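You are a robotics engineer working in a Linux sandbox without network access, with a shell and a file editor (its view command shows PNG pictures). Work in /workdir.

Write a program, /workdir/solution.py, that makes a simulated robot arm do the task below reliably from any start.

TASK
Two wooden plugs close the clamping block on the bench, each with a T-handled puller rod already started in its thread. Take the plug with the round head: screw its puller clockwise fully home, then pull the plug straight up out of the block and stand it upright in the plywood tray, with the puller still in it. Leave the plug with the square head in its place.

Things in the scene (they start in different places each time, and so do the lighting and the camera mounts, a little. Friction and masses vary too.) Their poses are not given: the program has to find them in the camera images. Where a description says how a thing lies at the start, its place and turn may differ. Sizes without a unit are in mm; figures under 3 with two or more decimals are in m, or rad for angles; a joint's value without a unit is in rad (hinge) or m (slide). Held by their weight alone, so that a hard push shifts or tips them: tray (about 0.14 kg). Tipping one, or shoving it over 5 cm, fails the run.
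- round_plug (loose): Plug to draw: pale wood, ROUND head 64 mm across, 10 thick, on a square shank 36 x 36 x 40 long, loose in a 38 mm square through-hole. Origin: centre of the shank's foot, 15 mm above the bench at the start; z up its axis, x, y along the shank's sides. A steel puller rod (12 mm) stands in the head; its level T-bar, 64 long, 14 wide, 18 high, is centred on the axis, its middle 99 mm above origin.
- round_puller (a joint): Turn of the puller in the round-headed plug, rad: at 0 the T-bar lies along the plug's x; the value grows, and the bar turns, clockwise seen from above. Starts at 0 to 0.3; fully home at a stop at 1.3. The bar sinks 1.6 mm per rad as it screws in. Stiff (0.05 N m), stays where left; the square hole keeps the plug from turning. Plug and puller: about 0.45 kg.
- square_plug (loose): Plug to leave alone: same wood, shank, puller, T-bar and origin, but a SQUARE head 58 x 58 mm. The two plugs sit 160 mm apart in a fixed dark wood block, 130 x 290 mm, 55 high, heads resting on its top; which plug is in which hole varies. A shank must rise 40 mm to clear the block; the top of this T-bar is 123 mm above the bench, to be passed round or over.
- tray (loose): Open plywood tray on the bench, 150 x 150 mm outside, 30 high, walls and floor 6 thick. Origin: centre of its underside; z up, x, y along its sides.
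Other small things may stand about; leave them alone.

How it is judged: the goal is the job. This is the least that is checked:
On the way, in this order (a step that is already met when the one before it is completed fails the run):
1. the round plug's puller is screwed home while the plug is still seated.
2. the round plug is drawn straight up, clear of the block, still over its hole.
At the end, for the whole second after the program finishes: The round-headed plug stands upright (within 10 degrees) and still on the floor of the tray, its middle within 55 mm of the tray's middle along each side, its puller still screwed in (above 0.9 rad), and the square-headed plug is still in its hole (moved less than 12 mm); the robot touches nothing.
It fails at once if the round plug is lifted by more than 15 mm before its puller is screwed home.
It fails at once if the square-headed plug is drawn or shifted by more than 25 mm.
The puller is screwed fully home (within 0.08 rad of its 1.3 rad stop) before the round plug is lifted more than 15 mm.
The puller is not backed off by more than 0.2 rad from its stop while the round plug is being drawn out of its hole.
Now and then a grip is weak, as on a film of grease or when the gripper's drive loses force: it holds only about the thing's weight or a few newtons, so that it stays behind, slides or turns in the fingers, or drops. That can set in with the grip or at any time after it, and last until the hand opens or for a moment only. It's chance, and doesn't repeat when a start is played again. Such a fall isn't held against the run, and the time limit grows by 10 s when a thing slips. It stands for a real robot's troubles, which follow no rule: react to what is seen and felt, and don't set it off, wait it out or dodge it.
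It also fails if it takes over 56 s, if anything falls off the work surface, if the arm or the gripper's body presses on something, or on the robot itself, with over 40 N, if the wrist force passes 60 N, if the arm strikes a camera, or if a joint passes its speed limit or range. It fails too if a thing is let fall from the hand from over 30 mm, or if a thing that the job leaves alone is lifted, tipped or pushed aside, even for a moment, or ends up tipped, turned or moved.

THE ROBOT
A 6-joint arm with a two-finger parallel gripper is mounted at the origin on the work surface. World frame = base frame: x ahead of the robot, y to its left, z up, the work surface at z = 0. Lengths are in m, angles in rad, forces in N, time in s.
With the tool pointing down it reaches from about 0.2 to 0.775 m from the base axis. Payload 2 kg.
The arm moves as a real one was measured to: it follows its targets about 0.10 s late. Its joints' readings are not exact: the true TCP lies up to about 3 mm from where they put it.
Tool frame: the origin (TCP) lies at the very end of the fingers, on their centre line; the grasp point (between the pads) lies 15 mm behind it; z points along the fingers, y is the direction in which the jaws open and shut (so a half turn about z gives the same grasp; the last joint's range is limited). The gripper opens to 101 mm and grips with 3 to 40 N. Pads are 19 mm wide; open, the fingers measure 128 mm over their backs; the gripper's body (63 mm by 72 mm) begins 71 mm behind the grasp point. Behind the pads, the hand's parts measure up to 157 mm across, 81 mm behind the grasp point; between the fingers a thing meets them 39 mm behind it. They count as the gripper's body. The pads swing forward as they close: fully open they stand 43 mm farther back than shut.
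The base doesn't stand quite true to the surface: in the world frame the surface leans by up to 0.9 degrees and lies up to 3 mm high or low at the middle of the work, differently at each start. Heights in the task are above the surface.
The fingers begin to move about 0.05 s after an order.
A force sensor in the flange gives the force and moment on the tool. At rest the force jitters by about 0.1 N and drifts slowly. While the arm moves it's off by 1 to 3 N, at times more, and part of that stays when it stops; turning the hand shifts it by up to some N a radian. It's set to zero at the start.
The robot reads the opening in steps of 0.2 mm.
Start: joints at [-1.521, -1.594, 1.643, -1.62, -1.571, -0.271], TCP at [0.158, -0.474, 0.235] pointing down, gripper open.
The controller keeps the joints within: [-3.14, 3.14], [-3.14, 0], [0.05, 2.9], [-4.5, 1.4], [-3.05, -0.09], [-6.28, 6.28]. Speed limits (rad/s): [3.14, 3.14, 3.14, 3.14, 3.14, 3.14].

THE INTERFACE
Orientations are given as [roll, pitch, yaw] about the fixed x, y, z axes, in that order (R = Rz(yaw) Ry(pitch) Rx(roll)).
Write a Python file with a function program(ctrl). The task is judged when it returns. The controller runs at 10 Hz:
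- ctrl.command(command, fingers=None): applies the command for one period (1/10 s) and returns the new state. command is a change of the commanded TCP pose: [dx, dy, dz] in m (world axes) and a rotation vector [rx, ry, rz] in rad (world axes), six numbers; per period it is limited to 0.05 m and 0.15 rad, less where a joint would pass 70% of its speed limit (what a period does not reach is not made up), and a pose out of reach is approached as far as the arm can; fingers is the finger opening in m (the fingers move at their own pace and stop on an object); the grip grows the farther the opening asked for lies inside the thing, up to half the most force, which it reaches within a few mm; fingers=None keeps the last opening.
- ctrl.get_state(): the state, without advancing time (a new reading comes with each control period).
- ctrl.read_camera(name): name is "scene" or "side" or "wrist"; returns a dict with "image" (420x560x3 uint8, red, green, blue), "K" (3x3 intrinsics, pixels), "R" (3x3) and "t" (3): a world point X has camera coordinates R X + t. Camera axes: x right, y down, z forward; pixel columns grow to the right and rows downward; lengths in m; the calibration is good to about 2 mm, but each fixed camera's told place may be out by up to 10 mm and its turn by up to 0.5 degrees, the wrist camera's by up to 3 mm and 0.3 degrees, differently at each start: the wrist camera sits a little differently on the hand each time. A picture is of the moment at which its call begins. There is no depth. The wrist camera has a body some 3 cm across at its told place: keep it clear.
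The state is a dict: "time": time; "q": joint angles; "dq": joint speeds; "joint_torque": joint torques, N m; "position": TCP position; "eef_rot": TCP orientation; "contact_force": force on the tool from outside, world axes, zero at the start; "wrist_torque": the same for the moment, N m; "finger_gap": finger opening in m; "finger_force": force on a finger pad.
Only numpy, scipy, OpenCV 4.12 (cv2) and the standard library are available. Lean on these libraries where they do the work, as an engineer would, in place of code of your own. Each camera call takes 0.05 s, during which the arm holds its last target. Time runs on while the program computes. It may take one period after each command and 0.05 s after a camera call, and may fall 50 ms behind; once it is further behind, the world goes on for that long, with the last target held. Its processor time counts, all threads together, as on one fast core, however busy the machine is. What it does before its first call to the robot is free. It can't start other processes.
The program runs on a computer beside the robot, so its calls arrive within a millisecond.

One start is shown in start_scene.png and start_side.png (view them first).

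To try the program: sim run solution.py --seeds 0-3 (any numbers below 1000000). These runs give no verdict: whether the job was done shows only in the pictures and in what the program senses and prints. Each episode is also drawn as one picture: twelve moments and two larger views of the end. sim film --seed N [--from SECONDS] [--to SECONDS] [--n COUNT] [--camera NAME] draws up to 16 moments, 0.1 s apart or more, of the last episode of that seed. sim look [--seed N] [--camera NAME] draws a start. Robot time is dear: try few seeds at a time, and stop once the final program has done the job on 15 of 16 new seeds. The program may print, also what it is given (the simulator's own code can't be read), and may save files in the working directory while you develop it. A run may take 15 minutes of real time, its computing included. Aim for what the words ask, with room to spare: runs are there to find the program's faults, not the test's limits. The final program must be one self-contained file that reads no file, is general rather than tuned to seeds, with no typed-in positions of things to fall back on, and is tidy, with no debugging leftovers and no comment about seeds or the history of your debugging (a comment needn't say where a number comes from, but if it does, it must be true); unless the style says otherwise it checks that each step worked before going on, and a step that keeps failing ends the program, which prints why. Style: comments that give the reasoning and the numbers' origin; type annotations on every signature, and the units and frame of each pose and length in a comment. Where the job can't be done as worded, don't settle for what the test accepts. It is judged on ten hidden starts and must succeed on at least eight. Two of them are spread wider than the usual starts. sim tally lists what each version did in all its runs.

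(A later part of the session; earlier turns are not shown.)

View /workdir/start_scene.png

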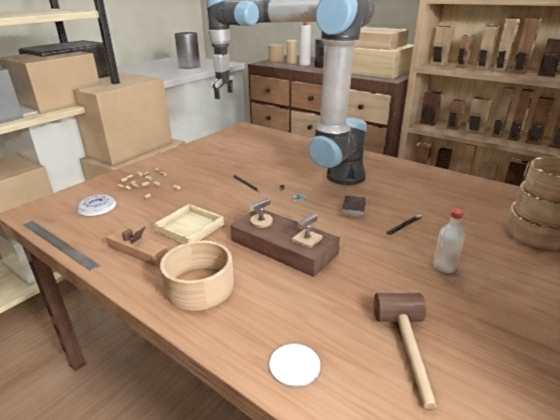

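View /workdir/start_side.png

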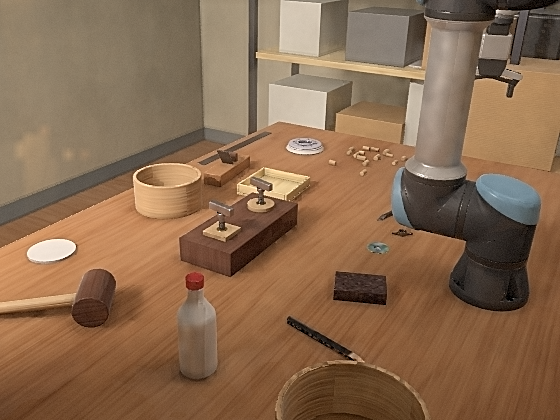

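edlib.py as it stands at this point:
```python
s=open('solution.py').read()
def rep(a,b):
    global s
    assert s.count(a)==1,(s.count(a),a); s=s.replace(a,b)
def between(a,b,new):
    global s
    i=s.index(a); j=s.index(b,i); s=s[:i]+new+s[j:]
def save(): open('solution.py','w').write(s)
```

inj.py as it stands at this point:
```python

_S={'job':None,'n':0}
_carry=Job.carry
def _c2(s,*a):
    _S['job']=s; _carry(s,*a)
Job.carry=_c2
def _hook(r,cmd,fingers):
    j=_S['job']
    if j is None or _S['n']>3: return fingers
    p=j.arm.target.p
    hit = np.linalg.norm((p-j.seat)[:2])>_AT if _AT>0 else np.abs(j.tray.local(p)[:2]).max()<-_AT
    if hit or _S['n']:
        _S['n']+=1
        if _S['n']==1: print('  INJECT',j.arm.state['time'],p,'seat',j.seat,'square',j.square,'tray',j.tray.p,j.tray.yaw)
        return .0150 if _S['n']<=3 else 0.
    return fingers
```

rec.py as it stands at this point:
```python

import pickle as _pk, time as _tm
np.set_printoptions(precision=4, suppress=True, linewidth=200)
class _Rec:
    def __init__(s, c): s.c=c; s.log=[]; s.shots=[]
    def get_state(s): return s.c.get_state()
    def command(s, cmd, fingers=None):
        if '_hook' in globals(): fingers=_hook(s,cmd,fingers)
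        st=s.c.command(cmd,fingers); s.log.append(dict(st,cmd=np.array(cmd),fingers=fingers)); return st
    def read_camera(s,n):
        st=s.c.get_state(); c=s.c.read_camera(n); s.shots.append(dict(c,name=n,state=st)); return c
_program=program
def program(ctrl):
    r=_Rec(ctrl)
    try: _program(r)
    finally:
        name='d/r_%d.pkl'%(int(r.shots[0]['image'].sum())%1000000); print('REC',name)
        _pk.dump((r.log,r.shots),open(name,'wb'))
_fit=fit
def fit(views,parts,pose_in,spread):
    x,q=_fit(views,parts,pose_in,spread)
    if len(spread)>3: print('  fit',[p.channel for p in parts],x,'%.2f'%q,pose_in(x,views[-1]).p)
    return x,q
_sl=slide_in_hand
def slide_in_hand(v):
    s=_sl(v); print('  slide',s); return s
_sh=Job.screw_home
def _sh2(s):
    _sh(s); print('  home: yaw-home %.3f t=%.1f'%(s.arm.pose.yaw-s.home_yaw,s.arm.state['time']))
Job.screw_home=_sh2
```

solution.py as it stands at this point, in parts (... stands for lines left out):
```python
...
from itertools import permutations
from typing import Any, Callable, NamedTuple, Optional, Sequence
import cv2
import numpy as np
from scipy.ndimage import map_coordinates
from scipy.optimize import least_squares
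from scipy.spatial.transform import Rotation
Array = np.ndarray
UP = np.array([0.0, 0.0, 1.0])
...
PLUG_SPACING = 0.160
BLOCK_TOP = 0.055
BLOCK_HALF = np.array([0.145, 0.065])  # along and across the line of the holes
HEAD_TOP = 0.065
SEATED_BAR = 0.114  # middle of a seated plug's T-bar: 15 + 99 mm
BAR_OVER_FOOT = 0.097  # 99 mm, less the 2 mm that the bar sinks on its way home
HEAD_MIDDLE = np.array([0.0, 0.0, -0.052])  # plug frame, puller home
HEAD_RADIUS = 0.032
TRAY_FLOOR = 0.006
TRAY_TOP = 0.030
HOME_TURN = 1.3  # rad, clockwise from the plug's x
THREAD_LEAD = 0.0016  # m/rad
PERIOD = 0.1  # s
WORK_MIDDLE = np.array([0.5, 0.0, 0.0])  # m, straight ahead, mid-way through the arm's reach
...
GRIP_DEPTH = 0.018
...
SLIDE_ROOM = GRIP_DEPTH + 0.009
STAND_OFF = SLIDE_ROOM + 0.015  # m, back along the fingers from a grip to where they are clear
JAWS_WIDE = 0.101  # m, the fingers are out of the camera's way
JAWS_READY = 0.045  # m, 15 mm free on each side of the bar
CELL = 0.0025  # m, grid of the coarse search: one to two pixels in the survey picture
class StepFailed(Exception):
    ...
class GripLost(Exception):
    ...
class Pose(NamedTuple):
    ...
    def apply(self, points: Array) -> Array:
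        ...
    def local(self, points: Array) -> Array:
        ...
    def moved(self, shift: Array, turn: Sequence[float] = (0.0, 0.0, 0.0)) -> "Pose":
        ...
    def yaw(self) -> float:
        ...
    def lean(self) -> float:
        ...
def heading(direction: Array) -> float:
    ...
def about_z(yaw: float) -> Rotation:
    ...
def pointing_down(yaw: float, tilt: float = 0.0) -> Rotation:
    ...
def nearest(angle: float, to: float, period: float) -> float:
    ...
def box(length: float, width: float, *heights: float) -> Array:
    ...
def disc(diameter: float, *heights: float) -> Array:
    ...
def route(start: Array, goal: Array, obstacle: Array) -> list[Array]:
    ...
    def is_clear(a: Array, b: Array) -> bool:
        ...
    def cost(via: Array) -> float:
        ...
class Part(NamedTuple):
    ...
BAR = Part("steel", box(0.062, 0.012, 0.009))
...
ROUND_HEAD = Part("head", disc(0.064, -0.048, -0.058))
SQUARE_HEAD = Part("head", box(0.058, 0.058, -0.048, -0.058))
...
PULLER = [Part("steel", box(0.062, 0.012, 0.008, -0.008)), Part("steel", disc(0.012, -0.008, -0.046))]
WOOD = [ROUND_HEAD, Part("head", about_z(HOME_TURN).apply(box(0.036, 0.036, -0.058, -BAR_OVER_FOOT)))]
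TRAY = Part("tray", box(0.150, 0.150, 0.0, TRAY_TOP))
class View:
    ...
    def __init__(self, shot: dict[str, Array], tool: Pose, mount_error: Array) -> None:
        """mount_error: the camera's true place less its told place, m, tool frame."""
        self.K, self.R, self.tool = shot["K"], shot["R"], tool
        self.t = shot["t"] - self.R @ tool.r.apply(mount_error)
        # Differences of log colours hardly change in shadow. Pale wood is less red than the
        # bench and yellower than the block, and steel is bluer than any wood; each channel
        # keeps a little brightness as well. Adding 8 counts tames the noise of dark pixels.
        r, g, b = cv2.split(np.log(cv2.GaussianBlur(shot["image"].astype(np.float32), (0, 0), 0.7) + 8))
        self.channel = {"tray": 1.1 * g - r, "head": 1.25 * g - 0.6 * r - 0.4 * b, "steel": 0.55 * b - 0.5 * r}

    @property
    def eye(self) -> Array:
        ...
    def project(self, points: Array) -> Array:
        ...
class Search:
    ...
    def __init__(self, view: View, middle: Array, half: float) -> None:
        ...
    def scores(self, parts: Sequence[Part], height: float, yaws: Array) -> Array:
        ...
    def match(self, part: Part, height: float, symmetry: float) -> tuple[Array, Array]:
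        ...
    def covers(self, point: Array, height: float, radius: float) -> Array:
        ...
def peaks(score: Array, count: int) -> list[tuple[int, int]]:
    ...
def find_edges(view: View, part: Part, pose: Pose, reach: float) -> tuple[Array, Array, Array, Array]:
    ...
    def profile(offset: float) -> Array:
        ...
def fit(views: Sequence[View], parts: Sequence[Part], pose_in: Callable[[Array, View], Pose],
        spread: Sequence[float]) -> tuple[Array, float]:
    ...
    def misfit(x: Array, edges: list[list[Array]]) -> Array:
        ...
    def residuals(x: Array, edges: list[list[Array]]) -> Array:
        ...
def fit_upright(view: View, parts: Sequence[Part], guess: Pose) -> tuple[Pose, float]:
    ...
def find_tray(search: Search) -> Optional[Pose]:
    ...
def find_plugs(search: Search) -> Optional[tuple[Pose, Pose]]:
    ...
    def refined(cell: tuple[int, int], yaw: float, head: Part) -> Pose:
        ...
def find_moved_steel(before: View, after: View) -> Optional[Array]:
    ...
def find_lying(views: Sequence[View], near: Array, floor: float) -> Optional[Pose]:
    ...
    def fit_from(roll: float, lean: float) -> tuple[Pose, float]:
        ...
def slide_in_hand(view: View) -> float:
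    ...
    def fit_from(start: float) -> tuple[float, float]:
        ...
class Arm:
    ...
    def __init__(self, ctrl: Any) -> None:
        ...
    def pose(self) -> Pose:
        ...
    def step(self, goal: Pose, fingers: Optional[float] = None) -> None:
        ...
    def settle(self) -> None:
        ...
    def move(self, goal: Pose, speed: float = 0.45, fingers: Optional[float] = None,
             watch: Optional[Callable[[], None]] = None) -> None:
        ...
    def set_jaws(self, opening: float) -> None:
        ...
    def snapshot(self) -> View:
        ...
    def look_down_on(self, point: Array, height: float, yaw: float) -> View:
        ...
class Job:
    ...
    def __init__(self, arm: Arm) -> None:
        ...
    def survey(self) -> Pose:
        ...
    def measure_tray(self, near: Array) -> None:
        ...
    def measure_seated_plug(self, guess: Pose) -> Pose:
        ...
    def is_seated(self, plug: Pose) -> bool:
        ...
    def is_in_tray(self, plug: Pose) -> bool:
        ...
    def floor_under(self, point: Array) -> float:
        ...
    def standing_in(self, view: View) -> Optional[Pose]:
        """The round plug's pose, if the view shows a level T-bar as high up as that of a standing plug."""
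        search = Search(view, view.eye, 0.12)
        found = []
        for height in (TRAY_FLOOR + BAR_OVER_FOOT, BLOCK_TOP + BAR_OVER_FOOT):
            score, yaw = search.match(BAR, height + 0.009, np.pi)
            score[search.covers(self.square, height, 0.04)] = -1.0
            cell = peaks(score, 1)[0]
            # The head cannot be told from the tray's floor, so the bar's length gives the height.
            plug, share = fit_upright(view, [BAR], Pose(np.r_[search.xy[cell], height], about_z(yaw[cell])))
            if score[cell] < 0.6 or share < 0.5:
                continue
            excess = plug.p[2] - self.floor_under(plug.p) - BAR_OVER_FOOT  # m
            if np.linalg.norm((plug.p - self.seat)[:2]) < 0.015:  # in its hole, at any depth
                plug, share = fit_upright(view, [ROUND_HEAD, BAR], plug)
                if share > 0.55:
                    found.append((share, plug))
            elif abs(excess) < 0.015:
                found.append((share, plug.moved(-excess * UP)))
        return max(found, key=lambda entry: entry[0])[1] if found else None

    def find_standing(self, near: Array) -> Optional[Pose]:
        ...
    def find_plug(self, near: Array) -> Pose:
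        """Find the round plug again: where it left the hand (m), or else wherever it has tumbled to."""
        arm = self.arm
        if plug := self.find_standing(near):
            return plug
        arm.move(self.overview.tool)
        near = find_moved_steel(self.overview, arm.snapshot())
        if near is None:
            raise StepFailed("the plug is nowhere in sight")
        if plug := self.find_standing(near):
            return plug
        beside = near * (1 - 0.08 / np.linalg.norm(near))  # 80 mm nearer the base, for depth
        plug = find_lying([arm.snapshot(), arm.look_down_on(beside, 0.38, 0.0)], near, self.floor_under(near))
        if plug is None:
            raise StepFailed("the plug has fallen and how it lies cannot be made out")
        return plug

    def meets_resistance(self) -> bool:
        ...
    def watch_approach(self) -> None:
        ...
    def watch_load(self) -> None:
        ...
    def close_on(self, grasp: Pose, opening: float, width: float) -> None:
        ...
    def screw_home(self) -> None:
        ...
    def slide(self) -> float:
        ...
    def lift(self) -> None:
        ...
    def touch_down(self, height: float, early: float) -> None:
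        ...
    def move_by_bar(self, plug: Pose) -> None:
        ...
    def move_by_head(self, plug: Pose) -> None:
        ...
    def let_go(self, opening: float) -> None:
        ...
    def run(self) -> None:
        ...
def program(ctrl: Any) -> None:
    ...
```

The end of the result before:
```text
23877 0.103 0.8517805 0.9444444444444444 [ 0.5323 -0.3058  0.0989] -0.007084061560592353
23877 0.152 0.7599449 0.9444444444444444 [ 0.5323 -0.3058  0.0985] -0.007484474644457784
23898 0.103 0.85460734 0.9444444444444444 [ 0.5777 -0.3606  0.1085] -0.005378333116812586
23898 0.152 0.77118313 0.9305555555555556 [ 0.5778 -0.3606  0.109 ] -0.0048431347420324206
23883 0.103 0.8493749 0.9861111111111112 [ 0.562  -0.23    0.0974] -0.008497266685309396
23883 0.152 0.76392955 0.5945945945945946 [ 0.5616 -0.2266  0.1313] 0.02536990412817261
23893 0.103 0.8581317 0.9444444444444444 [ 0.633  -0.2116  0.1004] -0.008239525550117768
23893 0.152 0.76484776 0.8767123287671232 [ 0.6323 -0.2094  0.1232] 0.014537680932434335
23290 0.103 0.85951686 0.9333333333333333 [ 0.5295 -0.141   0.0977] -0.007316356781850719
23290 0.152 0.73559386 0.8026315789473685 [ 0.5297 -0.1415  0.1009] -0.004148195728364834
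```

```bash
cd /workdir; cat > ends.py <<'E'
import cv2,numpy as np,re
F=re.findall(r'/workdir/(pics/film_\S+png)',open('o.txt').read())
I=[cv2.putText(cv2.resize(cv2.imread(f)[675:],None,fx=.75,fy=.75,interpolation=cv2.INTER_AREA),f[10:-4],(5,325),0,.8,(0,255,0),2) for f in F]
if len(I)%2: I.append(I[0]*0)
cv2.imwrite('m.png',np.vstack([np.hstack(I[i:i+2]) for i in range(0,len(I),2)]))
E
cat > inj.sh <<'E'
for p in "$@"; do (cat solution.py rec.py; echo "_AT=${p#*:}"; cat inj.py) > dev.py; sim run dev.py --seeds ${p%:*}; done > o.txt; grep -v -e '1 run' -e drawn -e printed o.txt; python3 ends.py
E
cat >> rec.py <<'E'
_fl=find_lying
def find_lying(views,near,floor):
    p=_fl(views,near,floor); print('  lying',near,floor,p and (p.apply(HEAD_MIDDLE),p.lean,heading(p.r.apply(UP)))); return p
E
bash inj.sh 40:0.006 41:0.02 42:0.062 44:-0.09
```

View /workdir/m.png

```text
seed 40: stopped at 0.00 s: the program stopped with an error, or used up its computing time (0.0 s)
  peaks (forces smoothed over 0.04 s; joint_speed as a share of its limit): {'wrist_N': 0.0, 'joint_speed': 0.0}
    Traceback (most recent call last):
      File "/workdir/dev.py", line 799, in <module>
        _carry=Job.carry
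               ^^^^^^^^^
    AttributeError: type object 'Job' has no attribute 'carry'
seed 41: stopped at 0.00 s: the program stopped with an error, or used up its computing time (0.0 s)
  peaks (forces smoothed over 0.04 s; joint_speed as a share of its limit): {'wrist_N': 0.0, 'joint_speed': 0.0}
    Traceback (most recent call last):
      File "/workdir/dev.py", line 799, in <module>
        _carry=Job.carry
               ^^^^^^^^^
    AttributeError: type object 'Job' has no attribute 'carry'
seed 42: stopped at 0.00 s: the program stopped with an error, or used up its computing time (0.0 s)
  peaks (forces smoothed over 0.04 s; joint_speed as a share of its limit): {'wrist_N': 0.0, 'joint_speed': 0.0}
    Traceback (most recent call last):
      File "/workdir/dev.py", line 799, in <module>
        _carry=Job.carry
               ^^^^^^^^^
    AttributeError: type object 'Job' has no attribute 'carry'
seed 44: stopped at 0.00 s: the program stopped with an error, or used up its computing time (0.0 s)
  peaks (forces smoothed over 0.04 s; joint_speed as a share of its limit): {'wrist_N': 0.0, 'joint_speed': 0.0}
    Traceback (most recent call last):
      File "/workdir/dev.py", line 799, in <module>
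        _carry=Job.carry
               ^^^^^^^^^
    AttributeError: type object 'Job' has no attribute 'carry'
Traceback (most recent call last):
  File "/workdir/ends.py", line 5, in <module>
    cv2.imwrite('m.png',np.vstack([np.hstack(I[i:i+2]) for i in range(0,len(I),2)]))
                        ~~~~~~~~~^^^^^^^^^^^^^^^^^^^^^^^^^^^^^^^^^^^^^^^^^^^^^^^^^^
ValueError: need at least one array to concatenate
```

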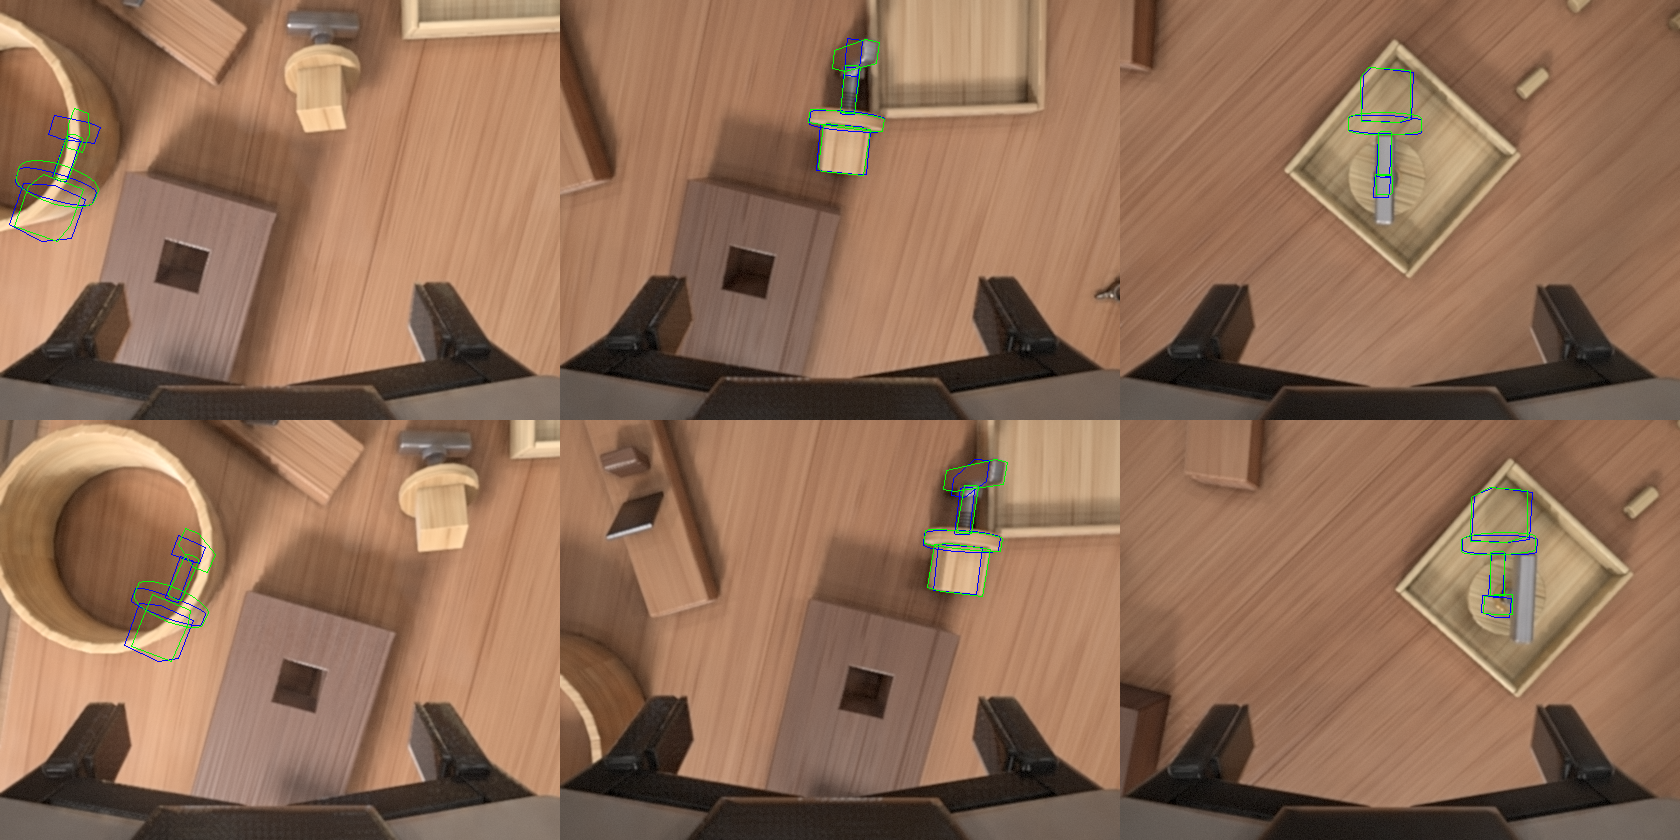

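```bash
cd /workdir; sed -i "s/Job.carry/Job.lift/; s/_S\['job'\]=s; _carry(s,\*a)/_carry(s,*a); _S['job']=s/" inj.py; bash inj.sh 40:0.006 41:0.02 42:0.062 44:-0.09
```

View /workdir/m.png

```text
seed 40: ran (43.51 s, 1.11 s of it while the program computed)
  peaks (forces smoothed over 0.04 s; joint_speed as a share of its limit): {'wrist_N': 7.12, 'joint_speed': 0.56}
      fit ['tray'] [ 0.     -0.0003  0.0031  0.0107] 1.00 [ 0.4575 -0.3228  0.0031]
      fit ['head', 'steel'] [0.0026 0.0001 0.001  0.0328 0.0019 0.0014] 0.89 [0.5691 0.1994 0.1144]
      home: yaw-home -3.189 t=13.5
      slide 0.0030672575010118456
      slide 0.0035773374790666005
      INJECT 15.5833 [0.5718 0.1832 0.167 ] seat [0.5698 0.1972 0.115 ] square [0.4863 0.0611 0.115 ] tray [ 0.4575 -0.3228  0.0031] 0.24640940441356485
    At 16.0 s the plug slipped out of the fingers.
      fit ['steel'] [-0.0037 -0.001  -0.0071 -0.1353] 0.85 [0.4962 0.0198 0.0959]
      fit ['steel'] [-0.0009  0.0043  0.0024  0.024 ] 0.81 [0.509  0.0351 0.1544]
      fit ['steel'] [ 0.0216 -0.0033 -0.2256 -0.0785] 0.82 [ 0.5962  0.1031 -0.1226]
      fit ['steel'] [0.0023 0.0134 0.0848 0.0638] 0.64 [0.517  0.0347 0.2368]
      fit ['steel'] [-0.006   0.0037  0.0177 -0.041 ] 0.78 [0.5684 0.3424 0.1207]
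      fit ['steel'] [ 0.014  -0.017   0.0392 -0.104 ] 0.32 [0.4735 0.4417 0.1912]
      fit ['steel', 'steel', 'head', 'head'] [-0.0002  0.0026 -0.011  -0.0572 -0.1944 -0.1487] 0.50 [ 0.5769  0.3403 -0.0009]
      fit ['steel', 'steel', 'head', 'head'] [ 0.0008  0.0021  0.006  -0.4388 -0.5462 -0.0437] 0.46 [0.5752 0.3376 0.0334]
      fit ['steel', 'steel', 'head', 'head'] [ 0.0015  0.0015  0.0071 -0.0905  0.1821  0.0141] 0.47 [0.5758 0.337  0.0344]
      fit ['steel', 'steel', 'head', 'head'] [-0.0003  0.0014  0.0004 -0.2048 -0.1252 -0.03  ] 0.46 [0.5739 0.3365 0.0345]
      fit ['steel', 'steel', 'head', 'head'] [ 0.0004  0.0024  0.0024 -0.265  -0.0853 -0.0272] 0.54 [0.5746 0.3375 0.0349]
      fit ['steel', 'steel', 'head', 'head'] [-0.0018  0.0016 -0.0033 -0.2557 -0.3916  0.1168] 0.64 [0.5737 0.3365 0.0471]
      lying [0.5777 0.3426 0.032 ] 0.002022046940787842 (array([0.6001, 0.3779, 0.0299]), 1.2341962930844514, -2.1378797851596154)
      fit ['steel'] [ 0.0009  0.0005 -0.0011  0.0287] 0.96 [ 0.46   -0.3217  0.1019]
      fit ['steel'] [-0.0055  0.0019 -0.0624  0.0309] 0.86 [ 0.4586 -0.3203  0.0896]
    Done: the round plug stands in the tray.
    REC d/r_514847.pkl
seed 41: ran (31.64 s, 0.39 s of it while the program computed)
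  peaks (forces smoothed over 0.04 s; joint_speed as a share of its limit): {'wrist_N': 6.35, 'joint_speed': 0.51}
      fit ['tray'] [-0.0013 -0.0014  0.0083 -0.0182] 1.00 [ 0.6487 -0.0739  0.0083]
      fit ['head', 'steel'] [ 0.0027  0.0035  0.0021  0.0144  0.0005 -0.0013] 0.82 [0.4924 0.3268 0.1159]
      home: yaw-home -0.052 t=12.7
      slide 0.003865836878035619
      slide 0.004106501815093009
      INJECT 14.9417 [0.4906 0.2993 0.1681] seat [0.4923 0.3282 0.1161] square [0.5852 0.1957 0.1161] tray [ 0.6487 -0.0739  0.0083] 0.2175519866079442
    At 15.3 s the plug slipped out of the fingers.
      fit ['steel'] [ 0.0019 -0.0106  0.0448  0.0137] 1.00 [0.4855 0.2944 0.1478]
      fit ['steel'] [-0.0006 -0.0006 -0.0038  0.014 ] 1.00 [0.4855 0.2943 0.1482]
      fit ['steel'] [ 0.0015 -0.0013  0.046   0.0109] 0.99 [0.4858 0.2937 0.149 ]
      fit ['steel'] [-0.0009  0.0011 -0.0018  0.0109] 0.99 [0.4859 0.2936 0.1502]
      slide 0.004415166840912319
      slide 0.005149815087825342
      slide 0.004415927095064844
      fit ['steel'] [-0.0009 -0.0003 -0.0008  0.04  ] 0.97 [ 0.6489 -0.0734  0.1022]
      fit ['steel'] [-0.0009 -0.0002 -0.0499  0.0405] 0.97 [ 0.6489 -0.0733  0.1021]
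    Done: the round plug stands in the tray.
    REC d/r_837352.pkl
seed 42: stopped at 56.00 s: out of time (56.0 s, 2.14 s of it while the program computed)
  peaks (forces smoothed over 0.04 s; joint_speed as a share of its limit): {'wrist_N': 39.99, 'joint_speed': 0.5}
      fit ['tray'] [ 0.0009 -0.0017  0.0019 -0.0136] 1.00 [ 0.4809 -0.3117  0.0019]
      fit ['head', 'steel'] [-0.0031 -0.0002  0.0049 -0.012   0.0013  0.0004] 0.91 [0.6843 0.0207 0.1185]
      home: yaw-home -3.178 t=12.6
      slide 0.0018147533096056264
      slide 0.001972621885177318
      INJECT 15.0083 [ 0.6496 -0.0381  0.1709] seat [0.6853 0.02   0.1189] square [0.6943 0.1812 0.1189] tray [ 0.4809 -0.3117  0.0019] 0.26923718479513264
    At 15.4 s the plug slipped out of the fingers.
      fit ['steel'] [0.0023 0.0014 0.0116 0.134 ] 0.86 [ 0.6374 -0.2022  0.1146]
      fit ['steel'] [ 0.0021 -0.0098 -0.0338 -0.0219] 0.88 [ 0.6373 -0.2009  0.1182]
      fit ['steel'] [ 0.0007  0.0023 -0.0288  0.0232] 0.80 [ 0.6403 -0.1886  0.0742]
      fit ['steel'] [-0.0026 -0.002   0.0059  0.0506] 0.36 [ 0.7446 -0.088   0.1579]
      fit ['steel'] [-0.0014  0.0041 -0.0271  0.0042] 0.80 [ 0.6427 -0.1904  0.0759]
      fit ['steel'] [-0.0032  0.0013  0.0505 -0.1317] 0.29 [ 0.7109 -0.1207  0.2025]
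      fit ['steel', 'steel', 'head', 'head'] [-0.0013 -0.0075  0.0019 -0.2338 -0.1411 -0.0632] 0.44 [ 0.6386 -0.2045  0.0133]
      fit ['steel', 'steel', 'head', 'head'] [ 0.0016 -0.0015  0.005  -0.0548 -0.0597  0.0421] 0.55 [ 0.638  -0.2113  0.0337]
      fit ['steel', 'steel', 'head', 'head'] [ 0.0015 -0.0012  0.0041 -0.053  -0.0784  0.0364] 0.56 [ 0.6379 -0.211   0.0328]
      fit ['steel', 'steel', 'head', 'head'] [ 0.0024 -0.0002 -0.0065  0.0734 -0.0165  0.0557] 0.78 [ 0.6387 -0.2105  0.0289]
      fit ['steel', 'steel', 'head', 'head'] [ 0.0021 -0.0004 -0.0044  0.0452 -0.0113  0.0528] 0.61 [ 0.6384 -0.2107  0.0295]
      fit ['steel', 'steel', 'head', 'head'] [ 0.0013  0.0007 -0.0106 -0.0776 -0.3531  0.1372] 0.42 [ 0.6381 -0.2044  0.0412]
      lying [ 0.6504 -0.219   0.032 ] 0.003397100642426313 (array([ 0.6449, -0.159 ,  0.0328]), 1.6450119579970255, -1.689363677342797)
      fit ['tray'] [-0.0014 -0.0003  0.0021 -0.0139] 1.00 [ 0.482  -0.312   0.0021]
    At 28.4 s the fingers closed to 84 mm, not 64 mm.
      fit ['steel'] [-0.0002 -0.0024 -0.0286  0.0107] 0.84 [ 0.6417 -0.1855  0.0744]
      fit ['steel'] [-0.0047  0.0012 -0.0072  0.0557] 0.60 [ 0.5722 -0.0318  0.1448]
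      fit ['steel'] [-0.0014  0.0042 -0.0275 -0.0099] 0.82 [ 0.6426 -0.1903  0.0755]
      fit ['steel'] [-0.0034  0.0014  0.0518 -0.1194] 0.30 [ 0.7106 -0.1206  0.2038]
      fit ['steel', 'steel', 'head', 'head'] [ 0.0001 -0.0072 -0.     -0.2244 -0.1435 -0.0455] 0.42 [ 0.64   -0.2042  0.0115]
      fit ['steel', 'steel', 'head', 'head'] [ 0.0016 -0.0014  0.0049 -0.0512 -0.0565  0.0424] 0.55 [ 0.638  -0.2113  0.0337]
      fit ['steel', 'steel', 'head', 'head'] [ 0.0016 -0.0012  0.004  -0.0501 -0.0803  0.0384] 0.56 [ 0.638  -0.2111  0.0329]
      fit ['steel', 'steel', 'head', 'head'] [ 0.0025 -0.0002 -0.0068  0.0763 -0.0116  0.0578] 0.77 [ 0.6388 -0.2104  0.0288]
      fit ['steel', 'steel', 'head', 'head'] [ 0.0023 -0.0005 -0.0043  0.0474 -0.0084  0.056 ] 0.62 [ 0.6386 -0.2107  0.0297]
      fit ['steel', 'steel', 'head', 'head'] [ 0.001  -0.0074 -0.0149  0.2488 -0.2959  0.0935] 0.53 [ 0.6377 -0.2126  0.037 ]
      lying [ 0.6503 -0.2191  0.032 ] 0.0035063398428664045 (array([ 0.6449, -0.1589,  0.0327]), 1.647139474162518, -1.6874408280717281)
      fit ['tray'] [ 0.     -0.      0.0022 -0.0131] 1.00 [ 0.482  -0.312   0.0022]
    At 42.2 s the fingers closed to 84 mm, not 64 mm.
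      fit ['steel'] [-0.0002 -0.0023 -0.0277  0.0131] 0.86 [ 0.6416 -0.1853  0.0753]
      fit ['steel'] [-0.0024 -0.0036  0.0007  0.0392] 0.55 [ 0.5744 -0.0366  0.1527]
      fit ['steel'] [-0.0014  0.0041 -0.0275  0.0001] 0.80 [ 0.6426 -0.1904  0.0755]
      fit ['steel'] [-0.0015 -0.0002 -0.0205 -0.053 ] 0.57 [ 0.6425 -0.1897  0.1315]
      fit ['steel', 'steel', 'head', 'head'] [-0.0001 -0.007  -0.0003 -0.2269 -0.1395 -0.0472] 0.44 [ 0.6397 -0.204   0.0112]
      fit ['steel', 'steel', 'head', 'head'] [ 0.0017 -0.0014  0.005  -0.0506 -0.0517  0.0439] 0.56 [ 0.6381 -0.2113  0.0338]
      fit ['steel', 'steel', 'head', 'head'] [ 0.0018 -0.0011  0.0035 -0.0524 -0.0852  0.0372] 0.56 [ 0.6381 -0.2109  0.0323]
      fit ['steel', 'steel', 'head', 'head'] [ 0.0026 -0.0002 -0.0069  0.0773 -0.0086  0.0581] 0.78 [ 0.6389 -0.2104  0.0286]
      fit ['steel', 'steel', 'head', 'head'] [ 0.0022 -0.0004 -0.0045  0.0484 -0.0106  0.0541] 0.62 [ 0.6385 -0.2107  0.0294]
      fit ['steel', 'steel', 'head', 'head'] [ 0.001  -0.0075 -0.0152  0.2529 -0.2984  0.0936] 0.52 [ 0.6378 -0.2126  0.0367]
      lying [ 0.6503 -0.2191  0.032 ] 0.003516088603959429 (array([ 0.6449, -0.1589,  0.0326]), 1.6477470802381704, -1.6872722763415757)
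      fit ['tray'] [ 0.     -0.      0.0021 -0.0132] 1.00 [ 0.482  -0.312   0.0021]
    REC d/r_393124.pkl
seed 44: ran (24.57 s, 1.27 s of it while the program computed)
  peaks (forces smoothed over 0.04 s; joint_speed as a share of its limit): {'wrist_N': 7.51, 'joint_speed': 0.52}
      fit ['tray'] [ 0.0013 -0.0021  0.0057 -0.0219] 1.00 [ 0.4663 -0.2996  0.0057]
      fit ['head', 'steel'] [ 0.0028  0.0007  0.0058 -0.0272  0.0027  0.0012] 0.71 [0.5778 0.036  0.119 ]
      home: yaw-home -3.201 t=12.4
      slide 0.005846887068612475
      slide 0.007175801025825127
      INJECT 15.85 [ 0.4948 -0.2161  0.1718] seat [0.5802 0.0345 0.1198] square [0.5612 0.1932 0.1198] tray [ 0.4663 -0.2996  0.0057] 0.025284266792465777
    At 16.2 s the plug slipped out of the fingers.
      fit ['steel'] [ 0.0016 -0.007  -0.0392  0.0844] 0.64 [ 0.4571 -0.3501  0.0638]
      fit ['steel'] [-0.0009 -0.0055 -0.0129 -0.0121] 0.55 [ 0.4496 -0.3511  0.1391]
      fit ['steel'] [ 0.0025 -0.0018  0.0081 -0.0613] 0.56 [ 0.4575 -0.3594  0.1111]
      fit ['steel'] [0.0086 0.0095 0.0211 0.0281] 0.46 [ 0.3661 -0.4731  0.1731]
      fit ['steel', 'steel', 'head', 'head'] [-0.0045 -0.0036  0.0186 -0.2472  0.15   -0.041 ] 0.27 [ 0.4234 -0.3829  0.0324]
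      fit ['steel', 'steel', 'head', 'head'] [ 0.0029  0.0008  0.0053 -0.052  -0.0791  0.007 ] 0.29 [ 0.4178 -0.294   0.0363]
      fit ['steel', 'steel', 'head', 'head'] [ 0.0063 -0.0011 -0.007  -0.0871 -0.1172 -0.0468] 0.27 [ 0.4212 -0.2959  0.024 ]
      fit ['steel', 'steel', 'head', 'head'] [-0.0048  0.0002  0.0002  0.1808  0.2659  0.0735] 0.30 [ 0.4077 -0.2942  0.0379]
      fit ['steel', 'steel', 'head', 'head'] [-0.0043  0.0007  0.0132 -0.0463  0.2024 -0.0913] 0.32 [ 0.4247 -0.3794  0.0494]
      fit ['steel', 'steel', 'head', 'head'] [-0.0029 -0.0067  0.0158  0.2537  0.3913  0.23  ] 0.26 [ 0.4946 -0.3037  0.07  ]
      lying [ 0.4574 -0.3764  0.032 ] 0.005732296308791506 None
    Stopped: the plug has fallen and how it lies cannot be made out.
    REC d/r_32047.pkl
```

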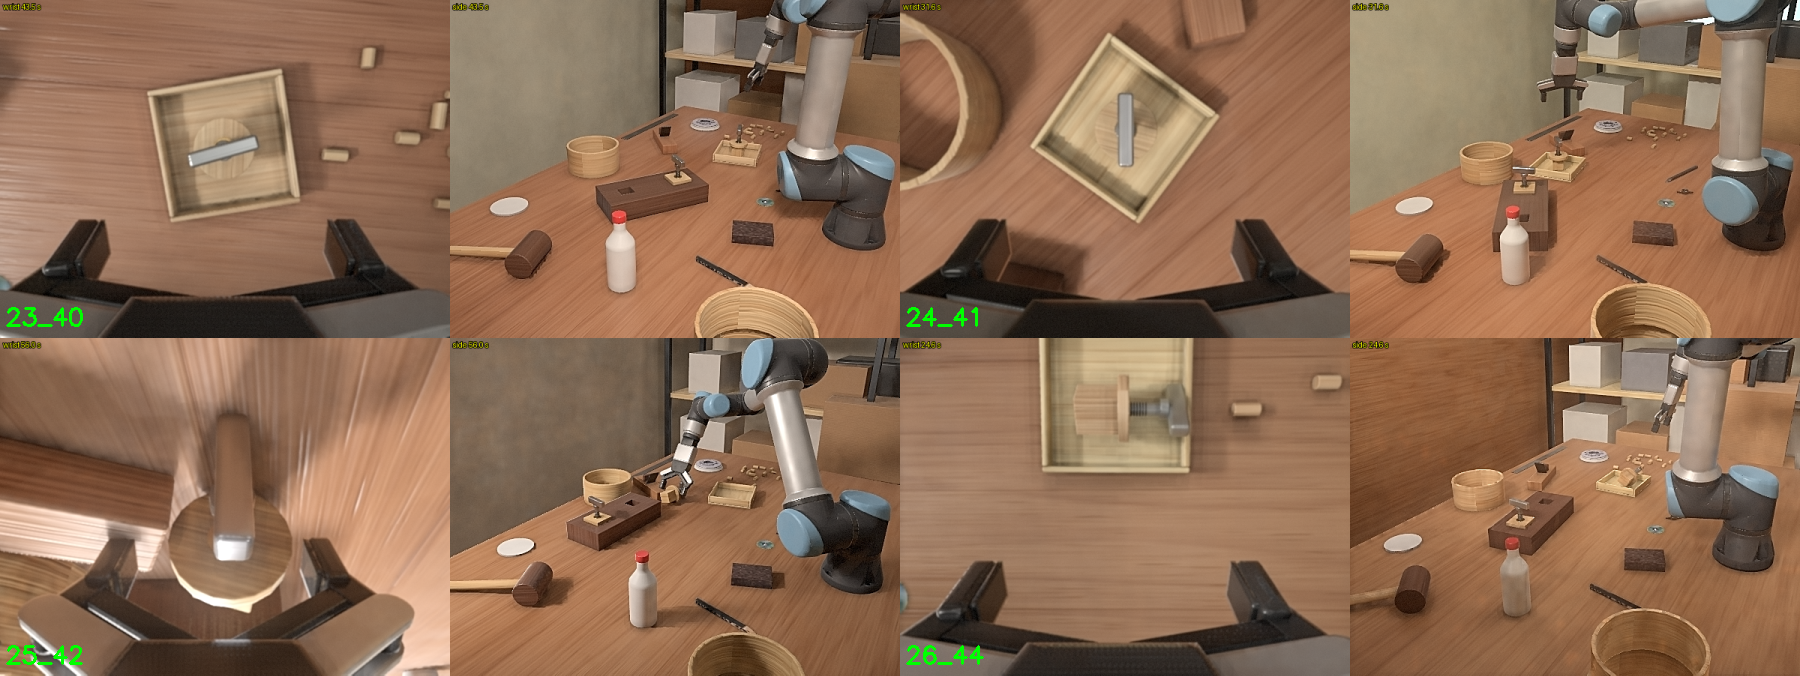

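```bash
cd /workdir; cat > ed3.py <<'E'
from edlib import *
rep('''"steel": 0.55 * b - 0.5 * r}
''','''"steel": 0.55 * b - 0.5 * r}
        self.channel["dark head"] = -self.channel["head"]  # the tray can be paler than the plug
''')
between('def find_lying','def slide_in_hand','''def find_lying(views: Sequence[View], near: Array, floor: float, wood_channels: Sequence[str]) -> Optional[Pose]:
    """Pose of the round plug lying with its puller near a point (m), on a floor at the given height (m).

    Each way of lying is searched for in the first view, which is from straight above,
    and then fitted in all six freedoms to all views.
    """
    search = Search(views[0], near, 0.14)
    yaws = np.linspace(0.0, 2 * np.pi, 36, endpoint=False)
    height = floor + HEAD_RADIUS

    def fit_from(roll: float, lean: float, channel: str) -> tuple[Pose, float]:
        laid = Rotation.from_euler("zy", [roll, lean])
        wood = [Part(channel, part.corners) for part in WOOD]
        score = sum(search.scores([Part(part.channel, laid.apply(part.corners - HEAD_MIDDLE)) for part in parts],
                                  height, yaws) for parts in (PULLER, wood))
        score[:, ~search.covers(near, height, 0.09)] = -1.0  # the bar's ends are 70 mm from the head
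        k, row, column = np.unravel_index(score.argmax(), score.shape)
        turn = about_z(yaws[k]) * laid
        guess = Pose(np.r_[search.xy[row, column], height] - turn.apply(HEAD_MIDDLE), turn)
        x, share = fit(views, PULLER + wood, lambda x, _: guess.moved(x[:3], x[3:]), [0.01] * 3 + [0.2] * 3)
        return guess.moved(x[:3], x[3:]), share

    # Roll about the rod and lean of the rod, rad. The plug rests on its head's rim, with the bar
    # flat on the floor, slanting either way, on end, level on a ledge, or raised and the foot down.
    ways = ((1.57, 2.05), (0.8, 1.7), (-0.8, 1.7), (0.0, 1.6), (1.57, 1.6), (1.3, 1.25))
    plug, share = max((fit_from(*way, channel) for way in ways for channel in wood_channels),
                      key=lambda found: found[1])
    return plug if share > 0.42 else None


''')
between('        beside = near *','        if plug is None:\n            raise StepFailed("the plug has fallen','''        beside = near - [0.0, np.copysign(0.09, near[1]), 0.0]  # m, a second view gives depth
        views = [arm.snapshot(), arm.look_down_on(beside, 0.41, arm.target.yaw)]
        at_tray = np.linalg.norm((near - self.tray.p)[:2]) < 0.16
        plug = find_lying(views, near, self.floor_under(near), ["head", "dark head"] if at_tray else ["head"])
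''')
rep("if score[cell] < 0.6 or share < 0.5:","if score[cell] < 0.62 or share < 0.6:")
save()
E
python3 ed3.py; sed -i 's/def find_lying(views,near,floor)/def find_lying(views,near,floor,c)/; s/_fl(views,near,floor)/_fl(views,near,floor,c)/' rec.py
bash inj.sh 44:-0.09 46:-0.10 47:0.06 48:0.12 | cut -c1-150
```

View /workdir/m.png

```text
seed 44: ran (41.6 s, 1.6 s of it while the program computed)
  peaks (forces smoothed over 0.04 s; joint_speed as a share of its limit): {'wrist_N': 7.57, 'joint_speed': 0.52}
      fit ['tray'] [ 0.0013 -0.0021  0.0057 -0.0217] 1.00 [ 0.4663 -0.2996  0.0057]
      fit ['head', 'steel'] [ 0.0028  0.0008  0.006  -0.0152  0.0027  0.0012] 0.73 [0.5778 0.0361 0.1192]
      home: yaw-home -3.199 t=12.3
      slide 0.006211555252407444
      slide 0.007636165746464453
      INJECT 15.7333 [ 0.4948 -0.2161  0.172 ] seat [0.5802 0.0345 0.12  ] square [0.5612 0.1933 0.12  ] tray [ 0.4663 -0.2996  0.0057] 0.025391770037
    At 16.1 s the plug slipped out of the fingers.
      fit ['steel'] [ 0.0015  0.0001 -0.001  -0.0882] 0.47 [ 0.4619 -0.343   0.102 ]
      fit ['steel'] [ 0.0114  0.0175  0.0785 -0.0319] 0.55 [ 0.4493 -0.2906  0.2305]
      fit ['steel'] [ 0.0029 -0.0017  0.0094  0.0469] 0.50 [ 0.462  -0.3581  0.1124]
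      fit ['steel'] [0.0083 0.01   0.021  0.0075] 0.47 [ 0.3723 -0.4689  0.173 ]
      fit ['steel', 'steel', 'head', 'head'] [-0.0042 -0.0012  0.0179 -0.0268 -0.1074 -0.1556] 0.23 [ 0.4252 -0.3819  0.0377]
      fit ['steel', 'steel', 'dark head', 'dark head'] [ 0.0041 -0.0034 -0.021  -0.1098 -0.2065 -0.0533] 0.37 [ 0.4575 -0.379  -0.0012]
      fit ['steel', 'steel', 'head', 'head'] [-0.0014 -0.0004 -0.0081 -0.165   0.0984 -0.0321] 0.28 [ 0.515  -0.2941  0.0289]
      fit ['steel', 'steel', 'dark head', 'dark head'] [ 0.0021  0.001  -0.0004 -0.078   0.0886 -0.0046] 0.55 [ 0.4611 -0.3784  0.0366]
      fit ['steel', 'steel', 'head', 'head'] [ 0.0011  0.0021 -0.0023 -0.1606 -0.1649 -0.024 ] 0.26 [ 0.5036 -0.2949  0.0347]
      fit ['steel', 'steel', 'dark head', 'dark head'] [-0.0017  0.0006 -0.0101 -0.0371 -0.0174 -0.0287] 0.46 [ 0.4598 -0.3787  0.0269]
      fit ['steel', 'steel', 'head', 'head'] [-0.0087 -0.0049 -0.0238  0.0916  0.2196  0.0724] 0.34 [ 0.4052 -0.2957  0.0184]
      fit ['steel', 'steel', 'dark head', 'dark head'] [-0.0008  0.0012 -0.0042  0.0141  0.1755 -0.0012] 0.46 [ 0.4606 -0.3785  0.038 ]
      fit ['steel', 'steel', 'head', 'head'] [-0.0013 -0.0004  0.0159  0.0996  0.0126 -0.0578] 0.24 [ 0.4292 -0.3793  0.0581]
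      fit ['steel', 'steel', 'dark head', 'dark head'] [-0.0011  0.0019  0.0128 -0.0549  0.11   -0.0103] 0.47 [ 0.4603 -0.3778  0.055 ]
      fit ['steel', 'steel', 'head', 'head'] [-0.0003  0.0006 -0.0232 -0.3186 -0.4449 -0.0294] 0.21 [ 0.5136 -0.2953  0.0369]
      fit ['steel', 'steel', 'dark head', 'dark head'] [-0.0013 -0.0002 -0.0101  0.0788  0.4742 -0.1596] 0.47 [ 0.4601 -0.3798  0.05  ]
      lying [ 0.4639 -0.3728  0.032 ] 0.011715768910377327 (array([ 0.4617, -0.3264,  0.0392]), 1.621358530107243, -1.5833019538858828)
      fit ['tray'] [ 0.0005 -0.0003  0.0073  0.0078] 1.00 [ 0.4693 -0.3175  0.0073]
      fit ['steel'] [ 0.0012 -0.0004  0.002   0.0663] 0.92 [ 0.4703 -0.3165  0.105 ]
      fit ['steel'] [-0.0037 -0.0004 -0.0466  0.0666] 0.89 [ 0.4704 -0.3165  0.1054]
    Done: the round plug stands in the tray.
    REC d/r_32047.pkl
seed 46: ran (42.42 s, 1.72 s of it while the program computed)
  peaks (forces smoothed over 0.04 s; joint_speed as a share of its limit): {'wrist_N': 8.73, 'joint_speed': 0.52}
      fit ['tray'] [ 0.0001  0.0001  0.004  -0.0181] 1.00 [ 0.4676 -0.3074  0.004 ]
      fit ['head', 'steel'] [-0.0034  0.0009  0.0025 -0.072  -0.0012 -0.    ] 0.87 [0.5775 0.0815 0.1168]
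      home: yaw-home -3.201 t=12.9
      slide 0.0028615110574722216
      slide 0.0029878536934785527
      INJECT 16.5917 [ 0.4909 -0.2241  0.1685] seat [0.5764 0.0816 0.1165] square [0.6058 0.2397 0.1165] tray [ 0.4676 -0.3074  0.004 ] 1.490436475248
    At 17.0 s the plug slipped out of the fingers.
      fit ['steel'] [ 0.0028  0.0096  0.0354 -0.0392] 0.70 [ 0.4431 -0.3474  0.1384]
      fit ['steel'] [-0.0027 -0.0037 -0.015  -0.09  ] 0.61 [ 0.4426 -0.3482  0.137 ]
      fit ['steel'] [ 0.0008  0.003   0.0333 -0.1383] 0.64 [ 0.4335 -0.3719  0.1363]
      fit ['steel'] [-0.0016  0.0012 -0.016  -0.0151] 0.65 [ 0.4336 -0.3712  0.136 ]
      fit ['steel', 'steel', 'head', 'head'] [ 0.0005  0.0005  0.0234 -0.1176  0.1119  0.0371] 0.47 [ 0.4418 -0.373   0.0414]
      fit ['steel', 'steel', 'dark head', 'dark head'] [-0.0002 -0.0066  0.0033 -0.1646 -0.006   0.0436] 0.34 [ 0.4406 -0.3795  0.0213]
      fit ['steel', 'steel', 'head', 'head'] [ 0.0018 -0.0011  0.0066 -0.1628 -0.1406 -0.0081] 0.68 [ 0.4432 -0.3726  0.0419]
      fit ['steel', 'steel', 'dark head', 'dark head'] [-0.0007 -0.0004 -0.0134 -0.054   0.0723  0.0151] 0.38 [ 0.4392 -0.3786  0.0219]
      fit ['steel', 'steel', 'head', 'head'] [ 0.0007 -0.      0.0057 -0.1044  0.0211 -0.0173] 0.59 [ 0.442  -0.3715  0.041 ]
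      fit ['steel', 'steel', 'dark head', 'dark head'] [ 0.0014  0.0016 -0.0043  0.0437  0.16    0.0341] 0.30 [ 0.4388 -0.3767  0.031 ]
      fit ['steel', 'steel', 'head', 'head'] [ 0.0005 -0.002  -0.0027 -0.001   0.4977 -0.0024] 0.60 [ 0.4419 -0.3714  0.0378]
      fit ['steel', 'steel', 'dark head', 'dark head'] [ 0.0015 -0.0008  0.018   0.0282  0.0296  0.001 ] 0.31 [ 0.4428 -0.3412  0.0585]
      fit ['steel', 'steel', 'head', 'head'] [ 0.0016 -0.0008  0.0018 -0.0621  0.6223 -0.0056] 0.70 [ 0.4429 -0.3727  0.0423]
      fit ['steel', 'steel', 'dark head', 'dark head'] [ 0.002  -0.0011 -0.0145 -0.0226 -0.1069  0.0965] 0.38 [ 0.4418 -0.3798  0.026 ]
      fit ['steel', 'steel', 'head', 'head'] [ 0.0012 -0.0009 -0.0161  0.2898  0.2905 -0.0588] 0.66 [ 0.4425 -0.3727  0.0423]
      fit ['steel', 'steel', 'dark head', 'dark head'] [-0.0009  0.0003 -0.014  -0.0222 -0.2132  0.1093] 0.32 [ 0.4394 -0.3758  0.0443]
      lying [ 0.4488 -0.3699  0.032 ] 0.009995804175448465 (array([ 0.4431, -0.3207,  0.0404]), 1.5346582941160314, -1.5743540745221944)
      fit ['tray'] [-0.0001  0.0006  0.0038  0.0235] 1.00 [ 0.465  -0.3144  0.0038]
      fit ['steel'] [-0.001   0.0002  0.0012 -0.0597] 0.93 [ 0.4674 -0.3121  0.1042]
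      fit ['steel'] [-0.0035 -0.0023 -0.0472 -0.0606] 0.93 [ 0.4674 -0.3121  0.1048]
    Done: the round plug stands in the tray.
    REC d/r_408822.pkl
seed 47: ran (41.07 s, 1.07 s of it while the program computed)
  peaks (forces smoothed over 0.04 s; joint_speed as a share of its limit): {'wrist_N': 6.72, 'joint_speed': 0.69}
      fit ['tray'] [ 0.0009  0.0002 -0.0017 -0.0022] 1.00 [ 0.5984 -0.2273 -0.0017]
      fit ['head', 'steel'] [ 0.0006  0.0064 -0.0021  0.0272 -0.     -0.0012] 0.90 [0.5787 0.1938 0.1119]
      home: yaw-home -0.051 t=13.2
      slide 0.0030338576574786003
      slide 0.002297977474908411
      INJECT 15.5833 [0.5818 0.1278 0.1639] seat [0.5787 0.195  0.1119] square [0.5336 0.3485 0.1119] tray [ 0.5984 -0.2273 -0.0017] 0.327794461687641
    At 16.0 s the plug slipped out of the fingers.
      fit ['steel'] [ 0.0035 -0.0014 -0.0225 -0.1446] 0.61 [0.5918 0.0274 0.0805]
      fit ['steel'] [ 0.0035 -0.0189 -0.0717 -0.1417] 0.60 [0.5918 0.0274 0.0803]
      fit ['steel'] [ 0.0024  0.0007 -0.0328 -0.1819] 0.52 [0.5926 0.0238 0.0702]
      fit ['steel'] [ 0.002   0.0021  0.0197 -0.0876] 0.47 [0.5922 0.0352 0.1717]
      fit ['steel'] [-0.0016  0.0042  0.0063 -0.1464] 0.89 [ 0.6049 -0.1069  0.1093]
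      fit ['steel'] [ 0.0083 -0.0129 -0.0414  0.0116] 0.89 [ 0.6048 -0.1065  0.1106]
      fit ['steel', 'steel', 'head', 'head'] [-0.0017  0.0013 -0.021  -0.1289 -0.1842 -0.0872] 0.42 [ 0.5953  0.0011 -0.0148]
      fit ['steel', 'steel', 'head', 'head'] [ 0.0035  0.0016  0.0028 -0.1734 -0.2097  0.0103] 0.38 [ 0.5925 -0.0048  0.0262]
      fit ['steel', 'steel', 'head', 'head'] [-0.0023  0.005  -0.0036 -0.0497  0.4025  0.0316] 0.44 [0.5957 0.0019 0.0198]
      fit ['steel', 'steel', 'head', 'head'] [ 0.0058  0.0032 -0.0064 -0.113  -0.2008  0.1495] 0.54 [ 0.5948 -0.0036  0.0222]
      fit ['steel', 'steel', 'head', 'head'] [-0.0021  0.0058 -0.01    0.1515 -0.2052 -0.0179] 0.45 [0.5959 0.0024 0.0186]
      fit ['steel', 'steel', 'head', 'head'] [-0.0018  0.0037  0.0082 -0.1463 -0.4175  0.1736] 0.41 [0.5958 0.0003 0.0547]
      lying [0.594  0.0002 0.032 ] -0.0018711321996109846 (array([0.5874, 0.0477, 0.0171]), 1.4725911058519663, -1.4273132267557402)
      fit ['steel'] [-0.0003 -0.0002 -0.0091 -0.0275] 0.91 [ 0.5988 -0.2272  0.0939]
      fit ['steel'] [-0.0029 -0.0002 -0.058  -0.0275] 0.91 [ 0.5987 -0.2272  0.094 ]
    Done: the round plug stands in the tray.
    REC d/r_712038.pkl
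seed 48: ran (26.57 s, 1.27 s of it while the program computed)
  peaks (forces smoothed over 0.04 s; joint_speed as a share of its limit): {'wrist_N': 12.95, 'joint_speed': 0.7}
      fit ['tray'] [-0.      0.001   0.0007  0.0078] 1.00 [ 0.5925 -0.124   0.0007]
      fit ['head', 'steel'] [-0.0034  0.0035 -0.0017  0.026  -0.0016  0.0011] 0.86 [0.4346 0.2322 0.1127]
      home: yaw-home -3.194 t=12.6
      slide 0.0028181176794079
      slide 0.0027853587972762103
      INJECT 15.3083 [0.5138 0.1345 0.1643] seat [0.4329 0.2314 0.1123] square [0.4354 0.072  0.1123] tray [ 0.5925 -0.124   0.0007] 0.196393969114429
    At 15.9 s the plug slipped out of the fingers.
      fit ['steel'] [-0.0027 -0.0042 -0.0013  0.0474] 0.25 [0.6462 0.2255 0.1017]
      fit ['steel'] [-0.015   0.0027  0.0322  0.0066] 0.55 [0.6114 0.1425 0.1842]
      fit ['steel'] [-0.0048  0.0059  0.0645  0.0021] 0.53 [0.681  0.152  0.1675]
      fit ['steel'] [ 0.0136 -0.0152  0.0371 -0.08  ] 0.22 [0.5719 0.2384 0.1891]
      fit ['steel', 'steel', 'head', 'head'] [ 0.0009  0.     -0.0017 -0.0184 -0.0631  0.0076] 0.81 [0.6863 0.1428 0.0058]
      fit ['steel', 'steel', 'head', 'head'] [-0.0041 -0.0007 -0.0183  0.6204  0.3859 -0.1913] 0.78 [0.6866 0.143  0.0064]
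      fit ['steel', 'steel', 'head', 'head'] [-0.0051 -0.0014 -0.0155 -0.2923  0.2164  0.0455] 0.50 [0.6881 0.1423 0.0092]
      fit ['steel', 'steel', 'head', 'head'] [-0.0087 -0.003  -0.024  -0.1254  0.3484  0.0094] 0.63 [0.6874 0.1433 0.006 ]
      fit ['steel', 'steel', 'head', 'head'] [-0.0044 -0.0016 -0.0192 -0.1332  0.2678 -0.0071] 0.67 [0.6867 0.1422 0.0107]
      fit ['steel', 'steel', 'head', 'head'] [-0.0025 -0.0016 -0.0209  0.3423  0.0227  0.0406] 0.51 [0.686  0.1417 0.0269]
      lying [0.6799 0.1372 0.032 ] -0.0005134420304571316 (array([0.6395, 0.1348, 0.027 ]), 1.9909802565481824, 0.168125042884644)
    Stopped: the arm cannot reach [0.653 0.137 0.24 ].
    REC d/r_245288.pkl
```

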